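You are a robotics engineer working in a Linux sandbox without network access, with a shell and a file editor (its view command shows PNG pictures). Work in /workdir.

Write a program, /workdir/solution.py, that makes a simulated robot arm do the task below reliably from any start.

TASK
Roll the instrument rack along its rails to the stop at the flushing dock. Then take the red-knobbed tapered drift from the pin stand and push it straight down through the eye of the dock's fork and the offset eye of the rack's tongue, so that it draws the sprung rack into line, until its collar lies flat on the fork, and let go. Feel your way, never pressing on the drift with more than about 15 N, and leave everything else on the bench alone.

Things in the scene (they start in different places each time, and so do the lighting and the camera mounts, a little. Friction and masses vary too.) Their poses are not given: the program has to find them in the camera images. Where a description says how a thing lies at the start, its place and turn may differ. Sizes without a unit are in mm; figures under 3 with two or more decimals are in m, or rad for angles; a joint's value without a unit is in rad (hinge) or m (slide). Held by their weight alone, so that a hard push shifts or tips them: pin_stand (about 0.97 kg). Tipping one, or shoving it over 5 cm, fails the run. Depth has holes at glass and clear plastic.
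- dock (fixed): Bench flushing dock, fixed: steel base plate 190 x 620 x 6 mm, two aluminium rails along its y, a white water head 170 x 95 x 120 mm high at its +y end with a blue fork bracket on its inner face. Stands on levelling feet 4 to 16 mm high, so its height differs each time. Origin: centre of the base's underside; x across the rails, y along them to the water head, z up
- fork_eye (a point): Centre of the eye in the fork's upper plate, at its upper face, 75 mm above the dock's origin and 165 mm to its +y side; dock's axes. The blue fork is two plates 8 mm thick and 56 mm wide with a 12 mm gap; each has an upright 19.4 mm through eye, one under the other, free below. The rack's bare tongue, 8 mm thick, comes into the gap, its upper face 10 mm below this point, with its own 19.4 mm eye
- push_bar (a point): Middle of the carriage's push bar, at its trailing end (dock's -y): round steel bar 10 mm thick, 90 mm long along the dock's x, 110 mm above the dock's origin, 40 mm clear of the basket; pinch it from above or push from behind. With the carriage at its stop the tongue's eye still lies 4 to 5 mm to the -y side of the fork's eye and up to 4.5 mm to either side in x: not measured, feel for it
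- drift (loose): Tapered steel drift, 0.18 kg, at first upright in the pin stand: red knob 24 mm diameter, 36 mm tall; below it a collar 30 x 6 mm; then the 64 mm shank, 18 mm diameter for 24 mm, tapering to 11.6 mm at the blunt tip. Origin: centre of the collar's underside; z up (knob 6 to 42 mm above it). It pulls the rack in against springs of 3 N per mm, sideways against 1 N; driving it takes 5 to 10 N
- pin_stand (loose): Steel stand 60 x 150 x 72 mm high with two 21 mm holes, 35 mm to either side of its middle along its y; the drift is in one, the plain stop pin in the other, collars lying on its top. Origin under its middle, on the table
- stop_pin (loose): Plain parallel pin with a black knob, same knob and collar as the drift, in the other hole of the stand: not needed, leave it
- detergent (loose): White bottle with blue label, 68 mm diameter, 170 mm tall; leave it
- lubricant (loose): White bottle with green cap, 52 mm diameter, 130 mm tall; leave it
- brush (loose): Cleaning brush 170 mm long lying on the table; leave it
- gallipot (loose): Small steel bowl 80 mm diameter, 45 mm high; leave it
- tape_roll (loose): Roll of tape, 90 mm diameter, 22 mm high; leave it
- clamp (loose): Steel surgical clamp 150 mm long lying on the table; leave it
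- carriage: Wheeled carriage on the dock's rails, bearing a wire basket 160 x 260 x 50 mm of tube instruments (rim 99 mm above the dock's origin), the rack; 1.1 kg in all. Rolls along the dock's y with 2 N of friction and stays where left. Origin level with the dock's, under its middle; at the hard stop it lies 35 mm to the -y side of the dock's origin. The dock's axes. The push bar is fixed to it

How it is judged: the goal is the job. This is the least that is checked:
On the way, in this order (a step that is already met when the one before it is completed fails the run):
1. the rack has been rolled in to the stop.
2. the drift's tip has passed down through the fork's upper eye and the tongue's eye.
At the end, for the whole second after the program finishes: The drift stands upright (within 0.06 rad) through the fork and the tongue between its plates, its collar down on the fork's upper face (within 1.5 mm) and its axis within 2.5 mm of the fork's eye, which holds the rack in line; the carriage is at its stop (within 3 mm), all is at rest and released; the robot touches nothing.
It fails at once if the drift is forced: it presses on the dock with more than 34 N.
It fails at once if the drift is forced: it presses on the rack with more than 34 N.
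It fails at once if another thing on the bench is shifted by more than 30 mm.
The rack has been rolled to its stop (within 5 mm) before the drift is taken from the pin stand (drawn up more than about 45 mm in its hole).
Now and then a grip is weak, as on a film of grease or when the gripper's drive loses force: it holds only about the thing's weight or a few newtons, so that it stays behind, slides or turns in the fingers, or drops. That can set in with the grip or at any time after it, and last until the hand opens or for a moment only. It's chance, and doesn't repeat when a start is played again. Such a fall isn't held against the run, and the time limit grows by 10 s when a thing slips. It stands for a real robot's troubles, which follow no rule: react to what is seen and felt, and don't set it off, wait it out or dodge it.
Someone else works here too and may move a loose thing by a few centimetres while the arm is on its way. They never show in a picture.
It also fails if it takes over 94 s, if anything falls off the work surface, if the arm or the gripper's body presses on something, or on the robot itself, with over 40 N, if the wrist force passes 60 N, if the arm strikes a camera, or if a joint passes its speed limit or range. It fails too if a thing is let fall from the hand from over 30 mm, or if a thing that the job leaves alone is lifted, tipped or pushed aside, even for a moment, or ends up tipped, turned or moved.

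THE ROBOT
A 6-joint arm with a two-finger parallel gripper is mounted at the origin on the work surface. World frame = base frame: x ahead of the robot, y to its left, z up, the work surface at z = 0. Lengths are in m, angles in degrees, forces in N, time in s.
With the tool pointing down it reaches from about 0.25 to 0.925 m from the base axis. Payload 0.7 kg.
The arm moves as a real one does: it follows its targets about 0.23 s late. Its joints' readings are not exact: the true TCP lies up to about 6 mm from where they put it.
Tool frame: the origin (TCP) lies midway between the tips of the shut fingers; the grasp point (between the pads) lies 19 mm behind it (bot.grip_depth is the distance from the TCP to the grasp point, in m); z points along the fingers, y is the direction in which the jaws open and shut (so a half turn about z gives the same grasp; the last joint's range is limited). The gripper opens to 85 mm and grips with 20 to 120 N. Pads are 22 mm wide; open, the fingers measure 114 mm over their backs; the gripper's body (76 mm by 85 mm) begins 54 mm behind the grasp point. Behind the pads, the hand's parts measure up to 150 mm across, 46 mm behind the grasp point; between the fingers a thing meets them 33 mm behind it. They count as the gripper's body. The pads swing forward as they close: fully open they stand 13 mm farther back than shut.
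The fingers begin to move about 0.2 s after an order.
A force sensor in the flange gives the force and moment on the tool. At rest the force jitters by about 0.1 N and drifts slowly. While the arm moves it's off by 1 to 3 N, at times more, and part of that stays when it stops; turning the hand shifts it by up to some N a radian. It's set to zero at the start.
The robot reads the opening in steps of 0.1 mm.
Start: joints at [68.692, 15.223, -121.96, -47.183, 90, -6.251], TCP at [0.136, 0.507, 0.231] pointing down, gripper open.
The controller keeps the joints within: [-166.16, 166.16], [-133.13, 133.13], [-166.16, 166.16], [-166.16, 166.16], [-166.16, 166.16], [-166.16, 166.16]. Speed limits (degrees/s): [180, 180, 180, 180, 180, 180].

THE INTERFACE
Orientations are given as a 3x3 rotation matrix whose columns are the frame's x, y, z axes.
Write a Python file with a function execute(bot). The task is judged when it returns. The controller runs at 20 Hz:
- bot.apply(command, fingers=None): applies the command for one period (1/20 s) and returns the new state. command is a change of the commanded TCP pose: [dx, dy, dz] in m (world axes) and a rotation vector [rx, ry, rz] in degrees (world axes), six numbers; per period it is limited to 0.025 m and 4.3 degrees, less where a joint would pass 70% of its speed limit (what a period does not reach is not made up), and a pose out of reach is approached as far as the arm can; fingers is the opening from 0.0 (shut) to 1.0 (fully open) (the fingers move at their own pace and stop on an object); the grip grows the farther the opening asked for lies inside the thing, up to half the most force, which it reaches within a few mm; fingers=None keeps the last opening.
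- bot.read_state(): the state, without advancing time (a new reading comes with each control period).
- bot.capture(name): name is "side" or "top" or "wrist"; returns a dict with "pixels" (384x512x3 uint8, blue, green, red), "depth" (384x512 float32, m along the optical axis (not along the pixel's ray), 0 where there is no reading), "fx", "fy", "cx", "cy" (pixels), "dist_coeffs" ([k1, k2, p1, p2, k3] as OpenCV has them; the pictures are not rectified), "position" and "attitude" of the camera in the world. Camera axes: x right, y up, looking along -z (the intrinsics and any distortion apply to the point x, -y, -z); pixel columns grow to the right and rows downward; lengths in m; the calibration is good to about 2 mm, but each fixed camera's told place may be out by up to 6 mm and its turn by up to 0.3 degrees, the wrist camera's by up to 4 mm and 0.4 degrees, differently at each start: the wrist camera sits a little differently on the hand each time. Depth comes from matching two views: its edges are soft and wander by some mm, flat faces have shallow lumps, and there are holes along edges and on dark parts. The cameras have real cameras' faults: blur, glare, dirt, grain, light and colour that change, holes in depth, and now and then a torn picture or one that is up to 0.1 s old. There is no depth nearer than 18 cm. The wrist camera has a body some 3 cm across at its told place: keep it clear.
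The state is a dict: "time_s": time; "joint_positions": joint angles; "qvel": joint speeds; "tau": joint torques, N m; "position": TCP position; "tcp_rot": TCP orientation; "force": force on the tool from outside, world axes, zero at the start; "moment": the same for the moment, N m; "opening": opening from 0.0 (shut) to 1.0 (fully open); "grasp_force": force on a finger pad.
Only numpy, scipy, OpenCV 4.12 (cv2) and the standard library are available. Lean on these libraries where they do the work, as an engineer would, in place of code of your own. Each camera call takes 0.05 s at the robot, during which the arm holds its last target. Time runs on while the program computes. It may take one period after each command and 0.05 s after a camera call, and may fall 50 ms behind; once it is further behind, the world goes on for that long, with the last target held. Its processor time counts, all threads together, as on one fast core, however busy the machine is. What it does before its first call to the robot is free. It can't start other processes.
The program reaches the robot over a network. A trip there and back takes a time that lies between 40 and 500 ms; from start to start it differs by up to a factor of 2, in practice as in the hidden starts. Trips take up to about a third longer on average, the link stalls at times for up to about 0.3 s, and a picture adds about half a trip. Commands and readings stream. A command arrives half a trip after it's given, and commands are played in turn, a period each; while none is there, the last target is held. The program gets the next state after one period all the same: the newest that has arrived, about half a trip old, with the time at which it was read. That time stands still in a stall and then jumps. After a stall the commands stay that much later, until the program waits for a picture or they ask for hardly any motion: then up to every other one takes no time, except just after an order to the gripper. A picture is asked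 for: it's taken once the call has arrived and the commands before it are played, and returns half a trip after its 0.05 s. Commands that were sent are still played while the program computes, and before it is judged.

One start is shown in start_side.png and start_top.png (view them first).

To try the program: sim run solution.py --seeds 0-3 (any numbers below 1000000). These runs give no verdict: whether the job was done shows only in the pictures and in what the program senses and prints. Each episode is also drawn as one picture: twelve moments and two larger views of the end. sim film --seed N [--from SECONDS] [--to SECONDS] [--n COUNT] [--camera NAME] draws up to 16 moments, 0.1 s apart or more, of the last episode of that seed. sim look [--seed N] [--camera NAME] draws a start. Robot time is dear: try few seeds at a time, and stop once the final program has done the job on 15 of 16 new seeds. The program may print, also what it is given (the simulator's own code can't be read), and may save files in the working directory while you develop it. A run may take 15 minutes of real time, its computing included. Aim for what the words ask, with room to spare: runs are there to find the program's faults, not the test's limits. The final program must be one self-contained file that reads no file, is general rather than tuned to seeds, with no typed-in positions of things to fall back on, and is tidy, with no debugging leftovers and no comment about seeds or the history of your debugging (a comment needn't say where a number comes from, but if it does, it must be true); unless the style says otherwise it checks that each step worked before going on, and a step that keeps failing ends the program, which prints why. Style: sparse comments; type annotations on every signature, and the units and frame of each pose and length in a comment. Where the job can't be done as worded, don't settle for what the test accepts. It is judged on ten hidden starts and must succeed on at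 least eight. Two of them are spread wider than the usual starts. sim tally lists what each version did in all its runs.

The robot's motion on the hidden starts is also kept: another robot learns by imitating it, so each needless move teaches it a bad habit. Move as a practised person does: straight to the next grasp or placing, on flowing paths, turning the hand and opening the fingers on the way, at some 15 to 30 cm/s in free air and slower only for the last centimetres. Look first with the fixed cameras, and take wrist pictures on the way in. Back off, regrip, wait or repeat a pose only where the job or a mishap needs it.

View /workdir/start_side.png

View /workdir/start_top.png

```bash
cd /workdir; ls -la; sim --help; sim run --help; sim look --help; sim film --help; nproc; python3 -V
```

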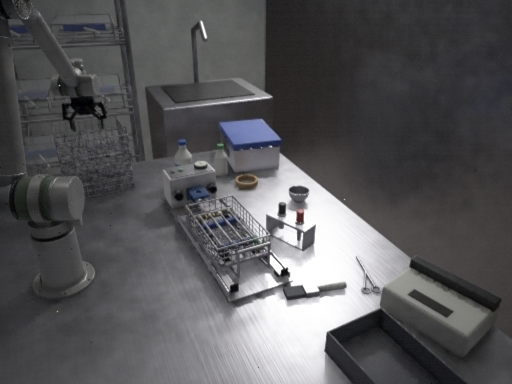

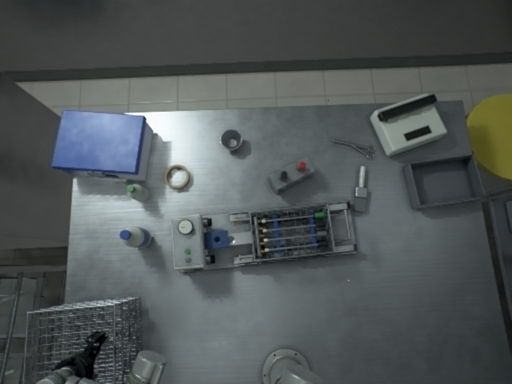

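```text
total 456
drwxr-xr-x  3 agent agent   4096 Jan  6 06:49 .
drwxr-xr-x 23 root  root    4096 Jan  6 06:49 ..
drwxr-xr-x  2 agent agent   4096 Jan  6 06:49 pics
-rw-r--r--  1 agent agent 242567 Jan  1  1970 start_side.png
-rw-r--r--  1 agent agent 205860 Jan  1  1970 start_top.png
usage: sim [-h] {run,look,film,tally} ...

positional arguments:
  {run,look,film,tally}

options:
  -h, --help            show this help message and exit
usage: sim run [-h] [--seeds SEEDS] [--film] program

positional arguments:
  program

options:
  -h, --help     show this help message and exit
  --seeds SEEDS
  --film
usage: sim look [-h] [--seed SEED] [--camera CAMERA]

options:
  -h, --help       show this help message and exit
  --seed SEED
  --camera CAMERA
usage: sim film [-h] [--seed SEED] [--from START] [--to STOP] [--n N]
                [--camera CAMERA]

options:
  -h, --help       show this help message and exit
  --seed SEED
  --from START
  --to STOP
  --n N
  --camera CAMERA
4
Python 3.13.15
```

```bash
cd /workdir; mkdir -p d; cat > cap.py <<'E'
import pickle,time,numpy as np,os
def execute(bot):
    out={}
    s=bot.read_state(); print(s, bot.grip_depth)
    for n in ["top","side","wrist","top"]:
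        out.setdefault(n,[]).append(bot.capture(n)); print(n,bot.read_state()["time_s"])
    out['s']=s
    k=0
    while os.path.exists(f'/workdir/d/c{k}.pkl'):k+=1
    pickle.dump(out,open(f'/workdir/d/c{k}.pkl','wb'))
    print(k,{n:{a:b for a,b in out[n][0].items() if a not in('pixels','depth')} for n in ["top","side","wrist"]})
E
time sim run cap.py --seeds 0-0; ls d pics
```

```text
seed 0: ran (1.94 s)
  peaks (forces smoothed over 0.04 s; joint_speed as a share of its limit): {'wrist_N': 0.02, 'joint_speed': 0.0}
  printed:
    {'time_s': 0.0, 'joint_positions': array([  68.69154239,   15.25228486, -121.98595541,  -47.16188876,
             90.00016938,   -6.25193772]), 'qvel': array([ 0.01870849, -0.00264969, -0.05760448,  0.03448156, -0.05806663,
            0.0025677 ]), 'tau': array([ 8.20121509e-03, -1.66311338e+01,  9.20758330e+00, -2.53457445e+00,
           -6.37383487e-04,  4.72568810e-03]), 'position': array([0.13627601, 0.50667637, 0.23079589]), 'tcp_rot': array([[ 2.59771444e-01,  9.65670006e-01, -4.87000475e-04],
           [ 9.65669220e-01, -2.59771858e-01, -1.24041198e-03],
           [-1.32433766e-03, -1.48057760e-04, -9.99999112e-01]]), 'force': array([0., 0., 0.]), 'moment': array([-7.46959113e-05, -1.05099534e-03,  6.35758009e-04]), 'grasp_force': 0.0, 'opening': 0.9998360655737705} 0.0187
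    top 0.125
    side 0.2667
    wrist 0.45
    top 0.6
    0 {'top': {'fx': 340.928, 'fy': 340.928, 'cx': 255.5, 'cy': 191.5, 'dist_coeffs': array([-0.05,  0.06,  0.  ,  0.  ,  0.  ]), 'position': array([0.33767671, 0.07156146, 1.22759281]), 'attitude': array([[ 0.02205182,  0.97654112, -0.21419886],
           [-0.99975014,  0.0223234 , -0.00115124],
           [ 0.00365741,  0.21417073,  0.9767894 ]])}, 'side': {'fx': 428.312, 'fy': 428.312, 'cx': 255.5, 'cy': 191.5, 'dist_coeffs': array([0., 0., 0., 0., 0.]), 'position': array([ 0.12492712, -1.07140423,  0.78385714]), 'attitude': array([[ 0.92413552,  0.19633704, -0.327758  ],
           [-0.38185056,  0.44590468, -0.80954257],
           [-0.01279437,  0.87328162,  0.48704776]])}, 'wrist': {'fx': 344.576, 'fy': 345.3333333333333, 'cx': 255.5, 'cy': 191.5, 'dist_coeffs': array([-0.06022,  0.06   ,  0.     ,  0.     ,  0.     ]), 'position': array([0.15596959, 0.58454751, 0.3722067 ]), 'attitude': array([[ 9.65692790e-01,  2.46405533e-01,  8.19862706e-02],
           [-2.59686094e-01,  9.17214904e-01,  3.02125722e-01],
           [-7.53579715e-04, -3.13051326e-01,  9.49735910e-01]])}}
1 run
d:
c0.pkl

pics:

real	0m15.526s
user	0m0.028s
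sys	0m0.013s
```

```bash
cd /workdir; sim run cap.py --seeds 1-7 | grep -v '^   *\[' | cut -c1-200 | grep -E "seed|top |side |wrist "; ls d pics; cat > v.py <<'E'
import pickle,cv2,numpy as np
rows=[]
for n in ['top','side']:
  ims=[pickle.load(open(f'd/c{k}.pkl','rb'))[n][0]['pixels'] for k in range(8)]
  cv2.imwrite(f'd/{n}.png',np.vstack([np.hstack(ims[i:i+3]) for i in (0,3)]+[np.hstack(ims[6:8]+[pickle.load(open(f'd/c0.pkl','rb'))['wrist'][0]['pixels']])]))
E
python3 v.py
```

View /workdir/d/top.png

View /workdir/d/side.png

```text
seed 1: ran (1.88 s)
    top 0.1083
    side 0.25
    wrist 0.4083
    top 0.5417
seed 2: ran (1.95 s)
    top 0.2167
    side 0.3583
    wrist 0.4917
    top 0.625
seed 3: ran (1.77 s)
    top 0.1
    side 0.2167
    wrist 0.325
    top 0.45
seed 4: ran (1.88 s)
    top 0.125
    side 0.275
    wrist 0.4
    top 0.5417
seed 5: ran (1.93 s)
    top 0.0917
    side 0.375
    wrist 0.4917
    top 0.6083
seed 6: ran (1.87 s)
    top 0.1167
    side 0.2583
    wrist 0.4083
    top 0.5333
seed 7: ran (1.91 s)
    top 0.1083
    side 0.2833
    wrist 0.4417
    top 0.5833
d:
c0.pkl
c1.pkl
c2.pkl
c3.pkl
c4.pkl
c5.pkl
c6.pkl
c7.pkl

pics:
```

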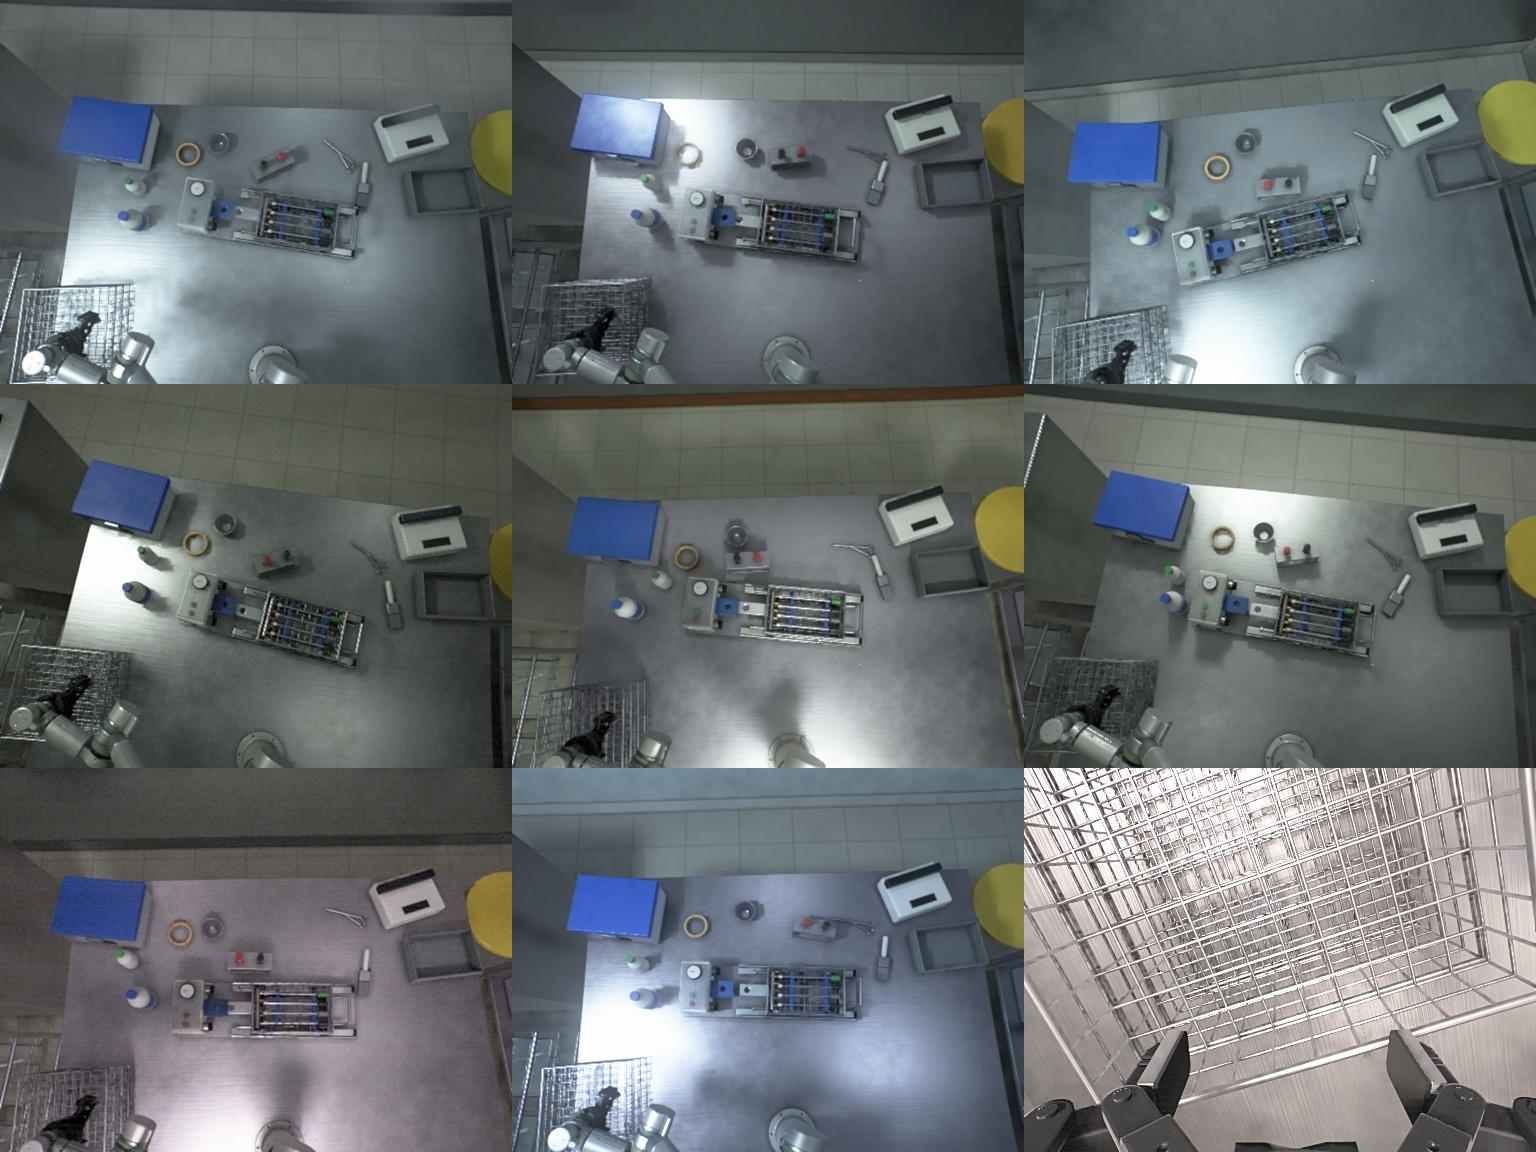

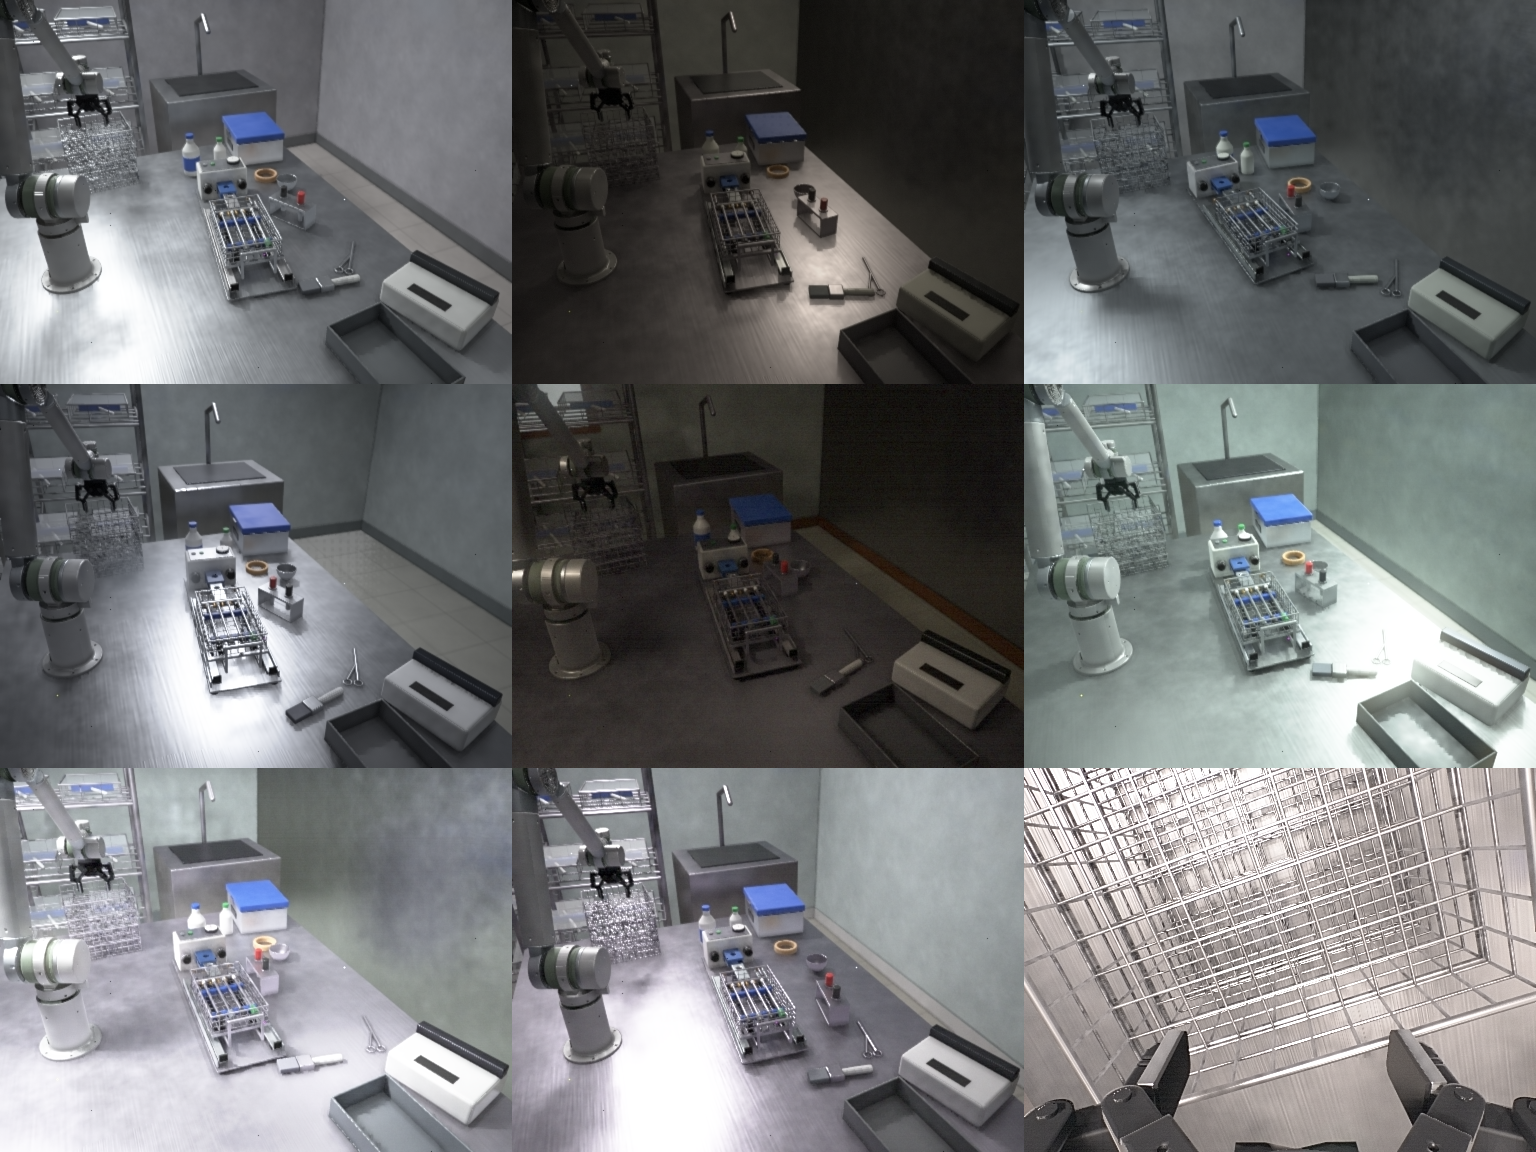

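```bash
cd /workdir; cat > u.py <<'E'
import pickle,cv2,numpy as np
def rays(c,uv):
    K=np.array([[c['fx'],0,c['cx']],[0,c['fy'],c['cy']],[0,0,1]])
    n=cv2.undistortPoints(np.asarray(uv,float).reshape(-1,1,2),K,np.asarray(c['dist_coeffs'],float)).reshape(-1,2)
    return np.c_[n[:,0],-n[:,1],-np.ones(len(n))]@c['attitude'].T
def cloud(c):
    v,u=np.mgrid[:384,:512]
    P=c['position']+rays(c,np.c_[u.ravel(),v.ravel()])*c['depth'].reshape(-1,1)
    P[c['depth'].ravel()==0]=np.nan
    return P.reshape(384,512,3)
def hm(z,lo=-.01,hi=.16):
    im=cv2.applyColorMap(np.clip((np.nan_to_num(z)-lo)/(hi-lo)*255,0,255).astype('u1'),cv2.COLORMAP_TURBO); im[np.isnan(z)]=0; return im
E
cat > v.py <<'E'
from u import *
rows=[]
for k in (0,2,4):
  c=pickle.load(open(f'd/c{k}.pkl','rb'))['top'][0]
  P=cloud(c)
  sl=np.s_[130:290,130:380]
  rows.append(np.hstack([cv2.resize(x[sl],None,fx=3,fy=3,interpolation=cv2.INTER_NEAREST) for x in (c['pixels'],hm(P[...,2]))]))
cv2.imwrite('d/a.png',np.vstack(rows))
c=pickle.load(open(f'd/c0.pkl','rb'))
cv2.imwrite('d/b.png',np.hstack([hm(cloud(c[n][0])[...,2],hi=.3) for n in ('top','side','wrist')]))
s=c['s'];w=c['wrist'][0]
print(s['tcp_rot'].T@(w['position']-s['position']),s['tcp_rot'].T@w['attitude'])
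E
python3 v.py
```

View /workdir/d/a.png

View /workdir/d/b.png

```text
[ 0.08012632 -0.00123218 -0.14151687] [[ 8.95403172e-05  9.50149908e-01  3.11793431e-01]
 [ 9.99999813e-01 -2.73837682e-04  5.47306424e-04]
 [ 6.05403939e-04  3.11793324e-01 -9.50149755e-01]]
```

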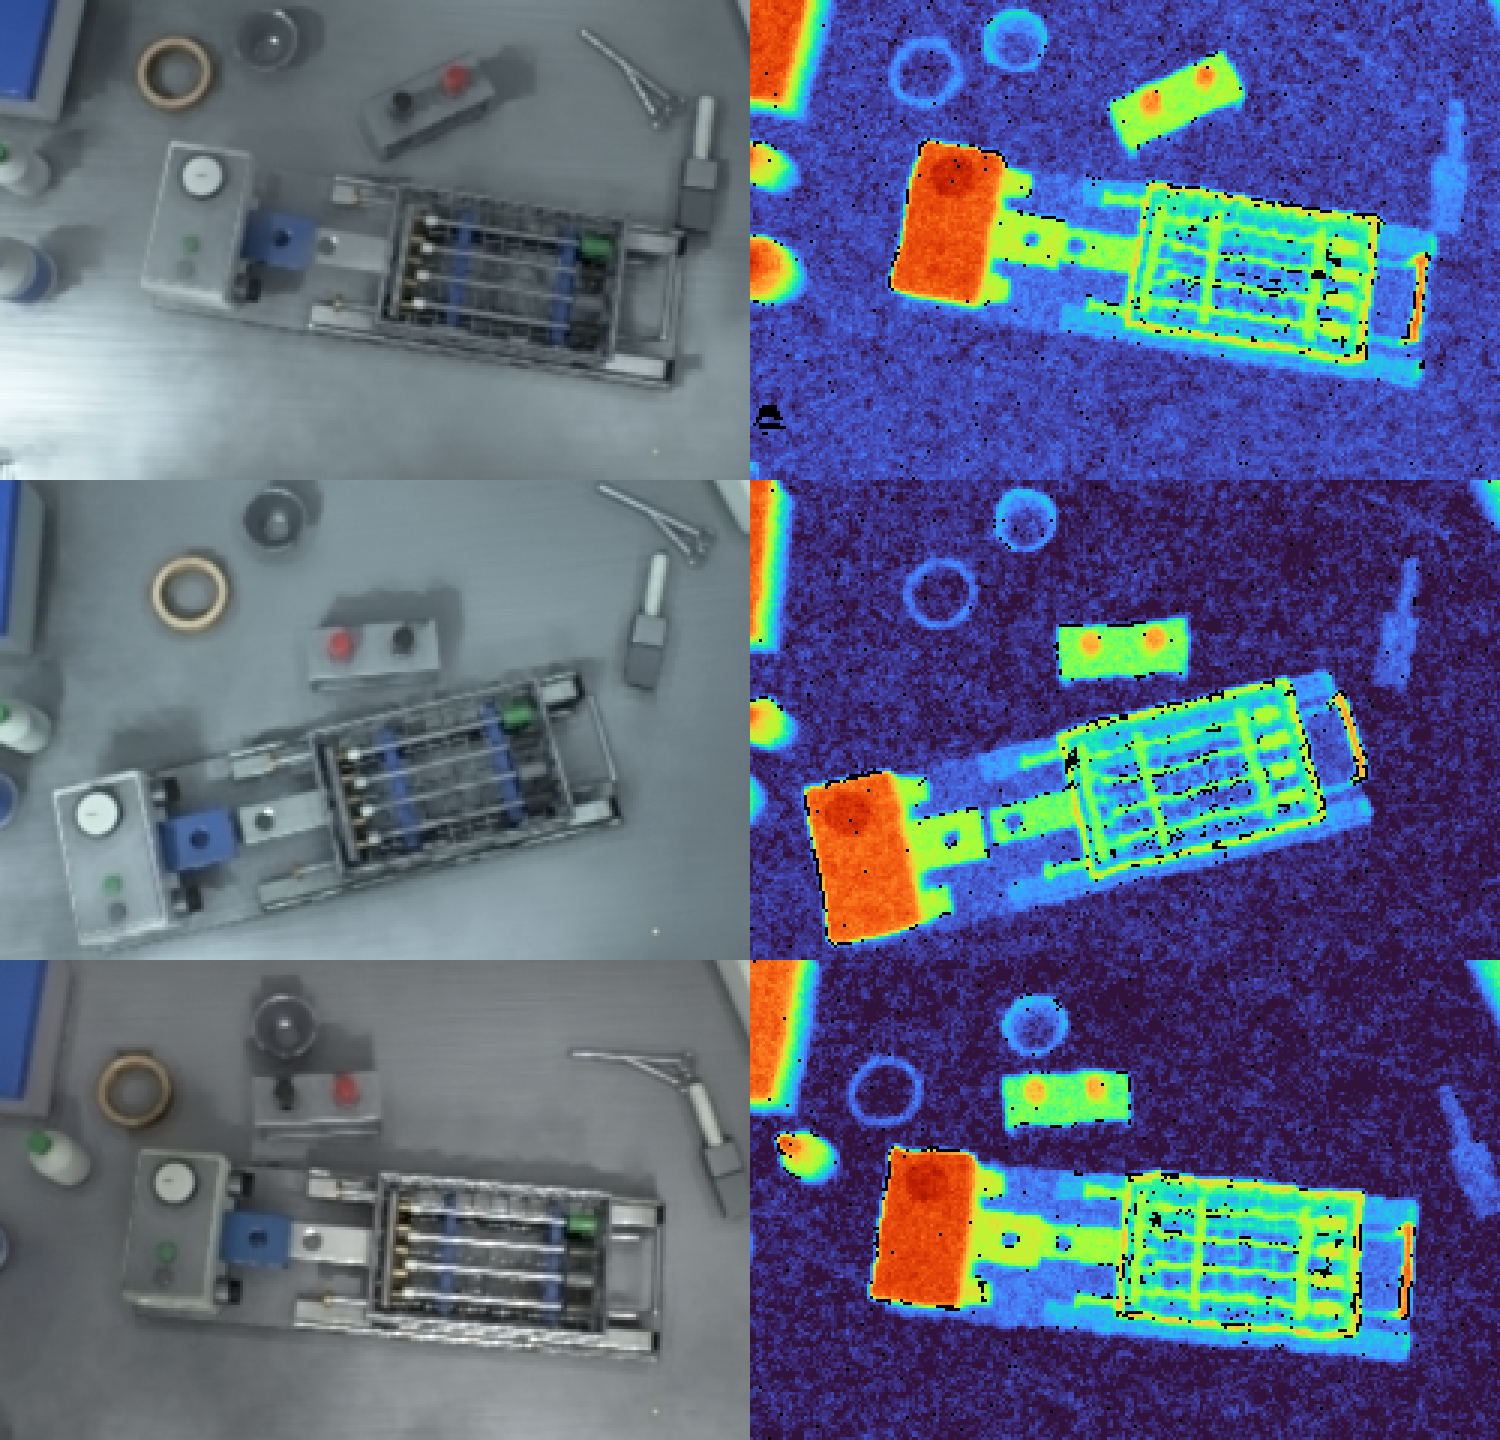

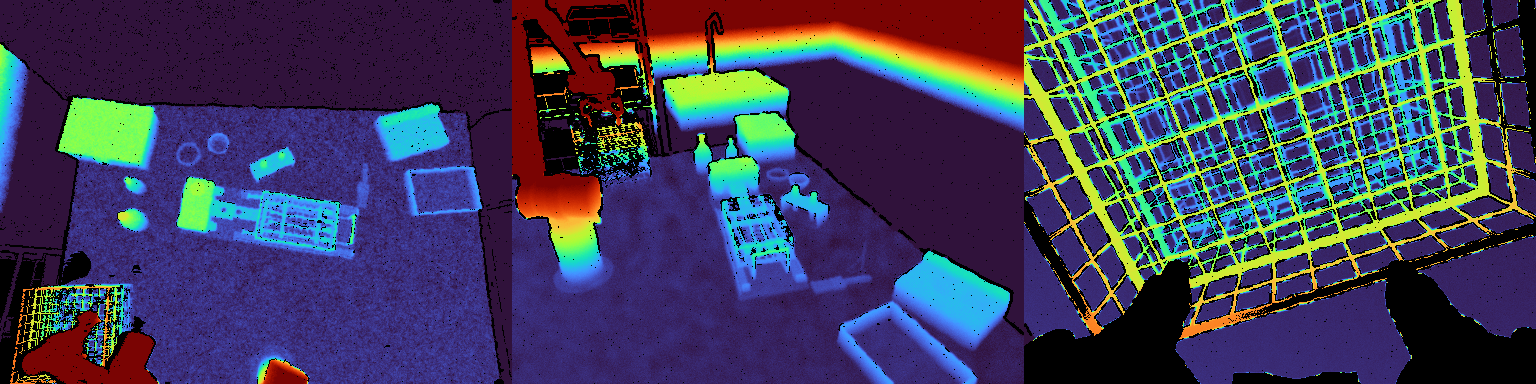

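```bash
cd /workdir; cat > v.py <<'E'
from u import *
from scipy import ndimage as ni
rows=[]
for k in range(8):
  c=pickle.load(open(f'd/c{k}.pkl','rb'))['top'][0]
  P=cloud(c); Q=P.reshape(-1,3)
  m=(abs(Q[:,2])<.02)&(np.hypot(Q[:,0],Q[:,1])<.9)
  for t in (.02,.008,.005):
    co=np.linalg.lstsq(np.c_[Q[m,:2],np.ones(m.sum())],Q[m,2],rcond=None)[0]
    h=Q[:,2]-Q[:,:2]@co[:2]-co[2]; m=(abs(h)<t*.6)&(np.hypot(Q[:,0],Q[:,1])<.9)
  H=h.reshape(384,512)
  print(k,co.round(4))
  lab,n=ni.label(ni.binary_opening(ni.binary_closing((H>.112)&(H<.165)),iterations=2))
  for i in range(1,n+1):
    p=P[(lab==i)&np.isfinite(H)]
    if len(p)<300: continue
    r=cv2.minAreaRect((p[:,:2]*1000).astype('f4')); print('   ',np.round(r[0]),np.round(r[1]),round(r[2],1),np.median(H[(lab==i)&np.isfinite(H)]).round(4))
  w=cloud(pickle.load(open(f'd/c{k}.pkl','rb'))['wrist'][0]); print('   basket',np.nanpercentile(w[...,2],[99,99.9]))
  b=Q[(Q[:,1]>.3)&(Q[:,1]<.7)&(Q[:,0]<.32)&(Q[:,0]>.2)&(h>.1)&(h<.26)]; print('   ',np.percentile(b,[1,99],axis=0).round(3).tolist())
E
python3 v.py
```

```text
0 [-0.0016 -0.0004  0.0033]
    [790. 599.] [297. 219.] 82.3 0.13
    [536. 270.] [ 96. 166.] 82.2 0.1265
   basket [0.20386751 0.22202513]
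    [[0.201, 0.484, 0.104], [0.268, 0.698, 0.224]]
1 [-0.0013 -0.0044  0.006 ]
    [788. 596.] [299. 218.] 83.9 0.1299
    [489. 303.] [101. 169.] 83.1 0.1364
   basket [0.19941894 0.22217712]
    [[0.202, 0.481, 0.104], [0.266, 0.698, 0.225]]
2 [ 0.0005  0.0045 -0.0051]
    [786. 607.] [297. 217.] 83.4 0.13
    [412. 369.] [165.  96.] 6.6 0.1283
   basket [0.20598141 0.22140187]
    [[0.201, 0.49, 0.099], [0.263, 0.698, 0.217]]
3 [0.0006 0.0012 0.0003]
    [ 912. 1024.] [427.  96.] 7.7 0.1463
    [790. 601.] [292. 222.] 83.2 0.1304
    [483. 276.] [ 99. 169.] 82.3 0.1365
   basket [0.20969453 0.22021475]
    [[0.202, 0.485, 0.102], [0.27, 0.698, 0.224]]
4 [-0.0006  0.0013 -0.0066]
    [788. 600.] [296. 218.] 84.3 0.1303
    [516. 291.] [101. 170.] 84.5 0.1384
   basket [0.21371384 0.21781119]
    [[0.201, 0.488, 0.095], [0.266, 0.697, 0.216]]
5 [ 0.0039 -0.0009 -0.0015]
    [ 935. 1003.] [374.  77.] 12.4 0.1446
    [783. 598.] [296. 216.] 83.4 0.1302
    [489. 315.] [ 98. 170.] 85.1 0.136
   basket [0.20059305 0.22179308]
    [[0.201, 0.48, 0.1], [0.264, 0.698, 0.223]]
6 [ 0.0022 -0.0029 -0.0015]
    [787. 600.] [296. 221.] 84.5 0.1304
    [450. 285.] [ 96. 170.] 87.8 0.1315
   basket [0.19715389 0.2228552 ]
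    [[0.202, 0.483, 0.099], [0.265, 0.699, 0.223]]
7 [0.0007 0.0001 0.0011]
    [789. 597.] [294. 220.] 82.7 0.1292
    [495. 309.] [ 96. 172.] 88.3 0.132
   basket [0.20623254 0.21901362]
    [[0.201, 0.483, 0.102], [0.267, 0.699, 0.224]]
```

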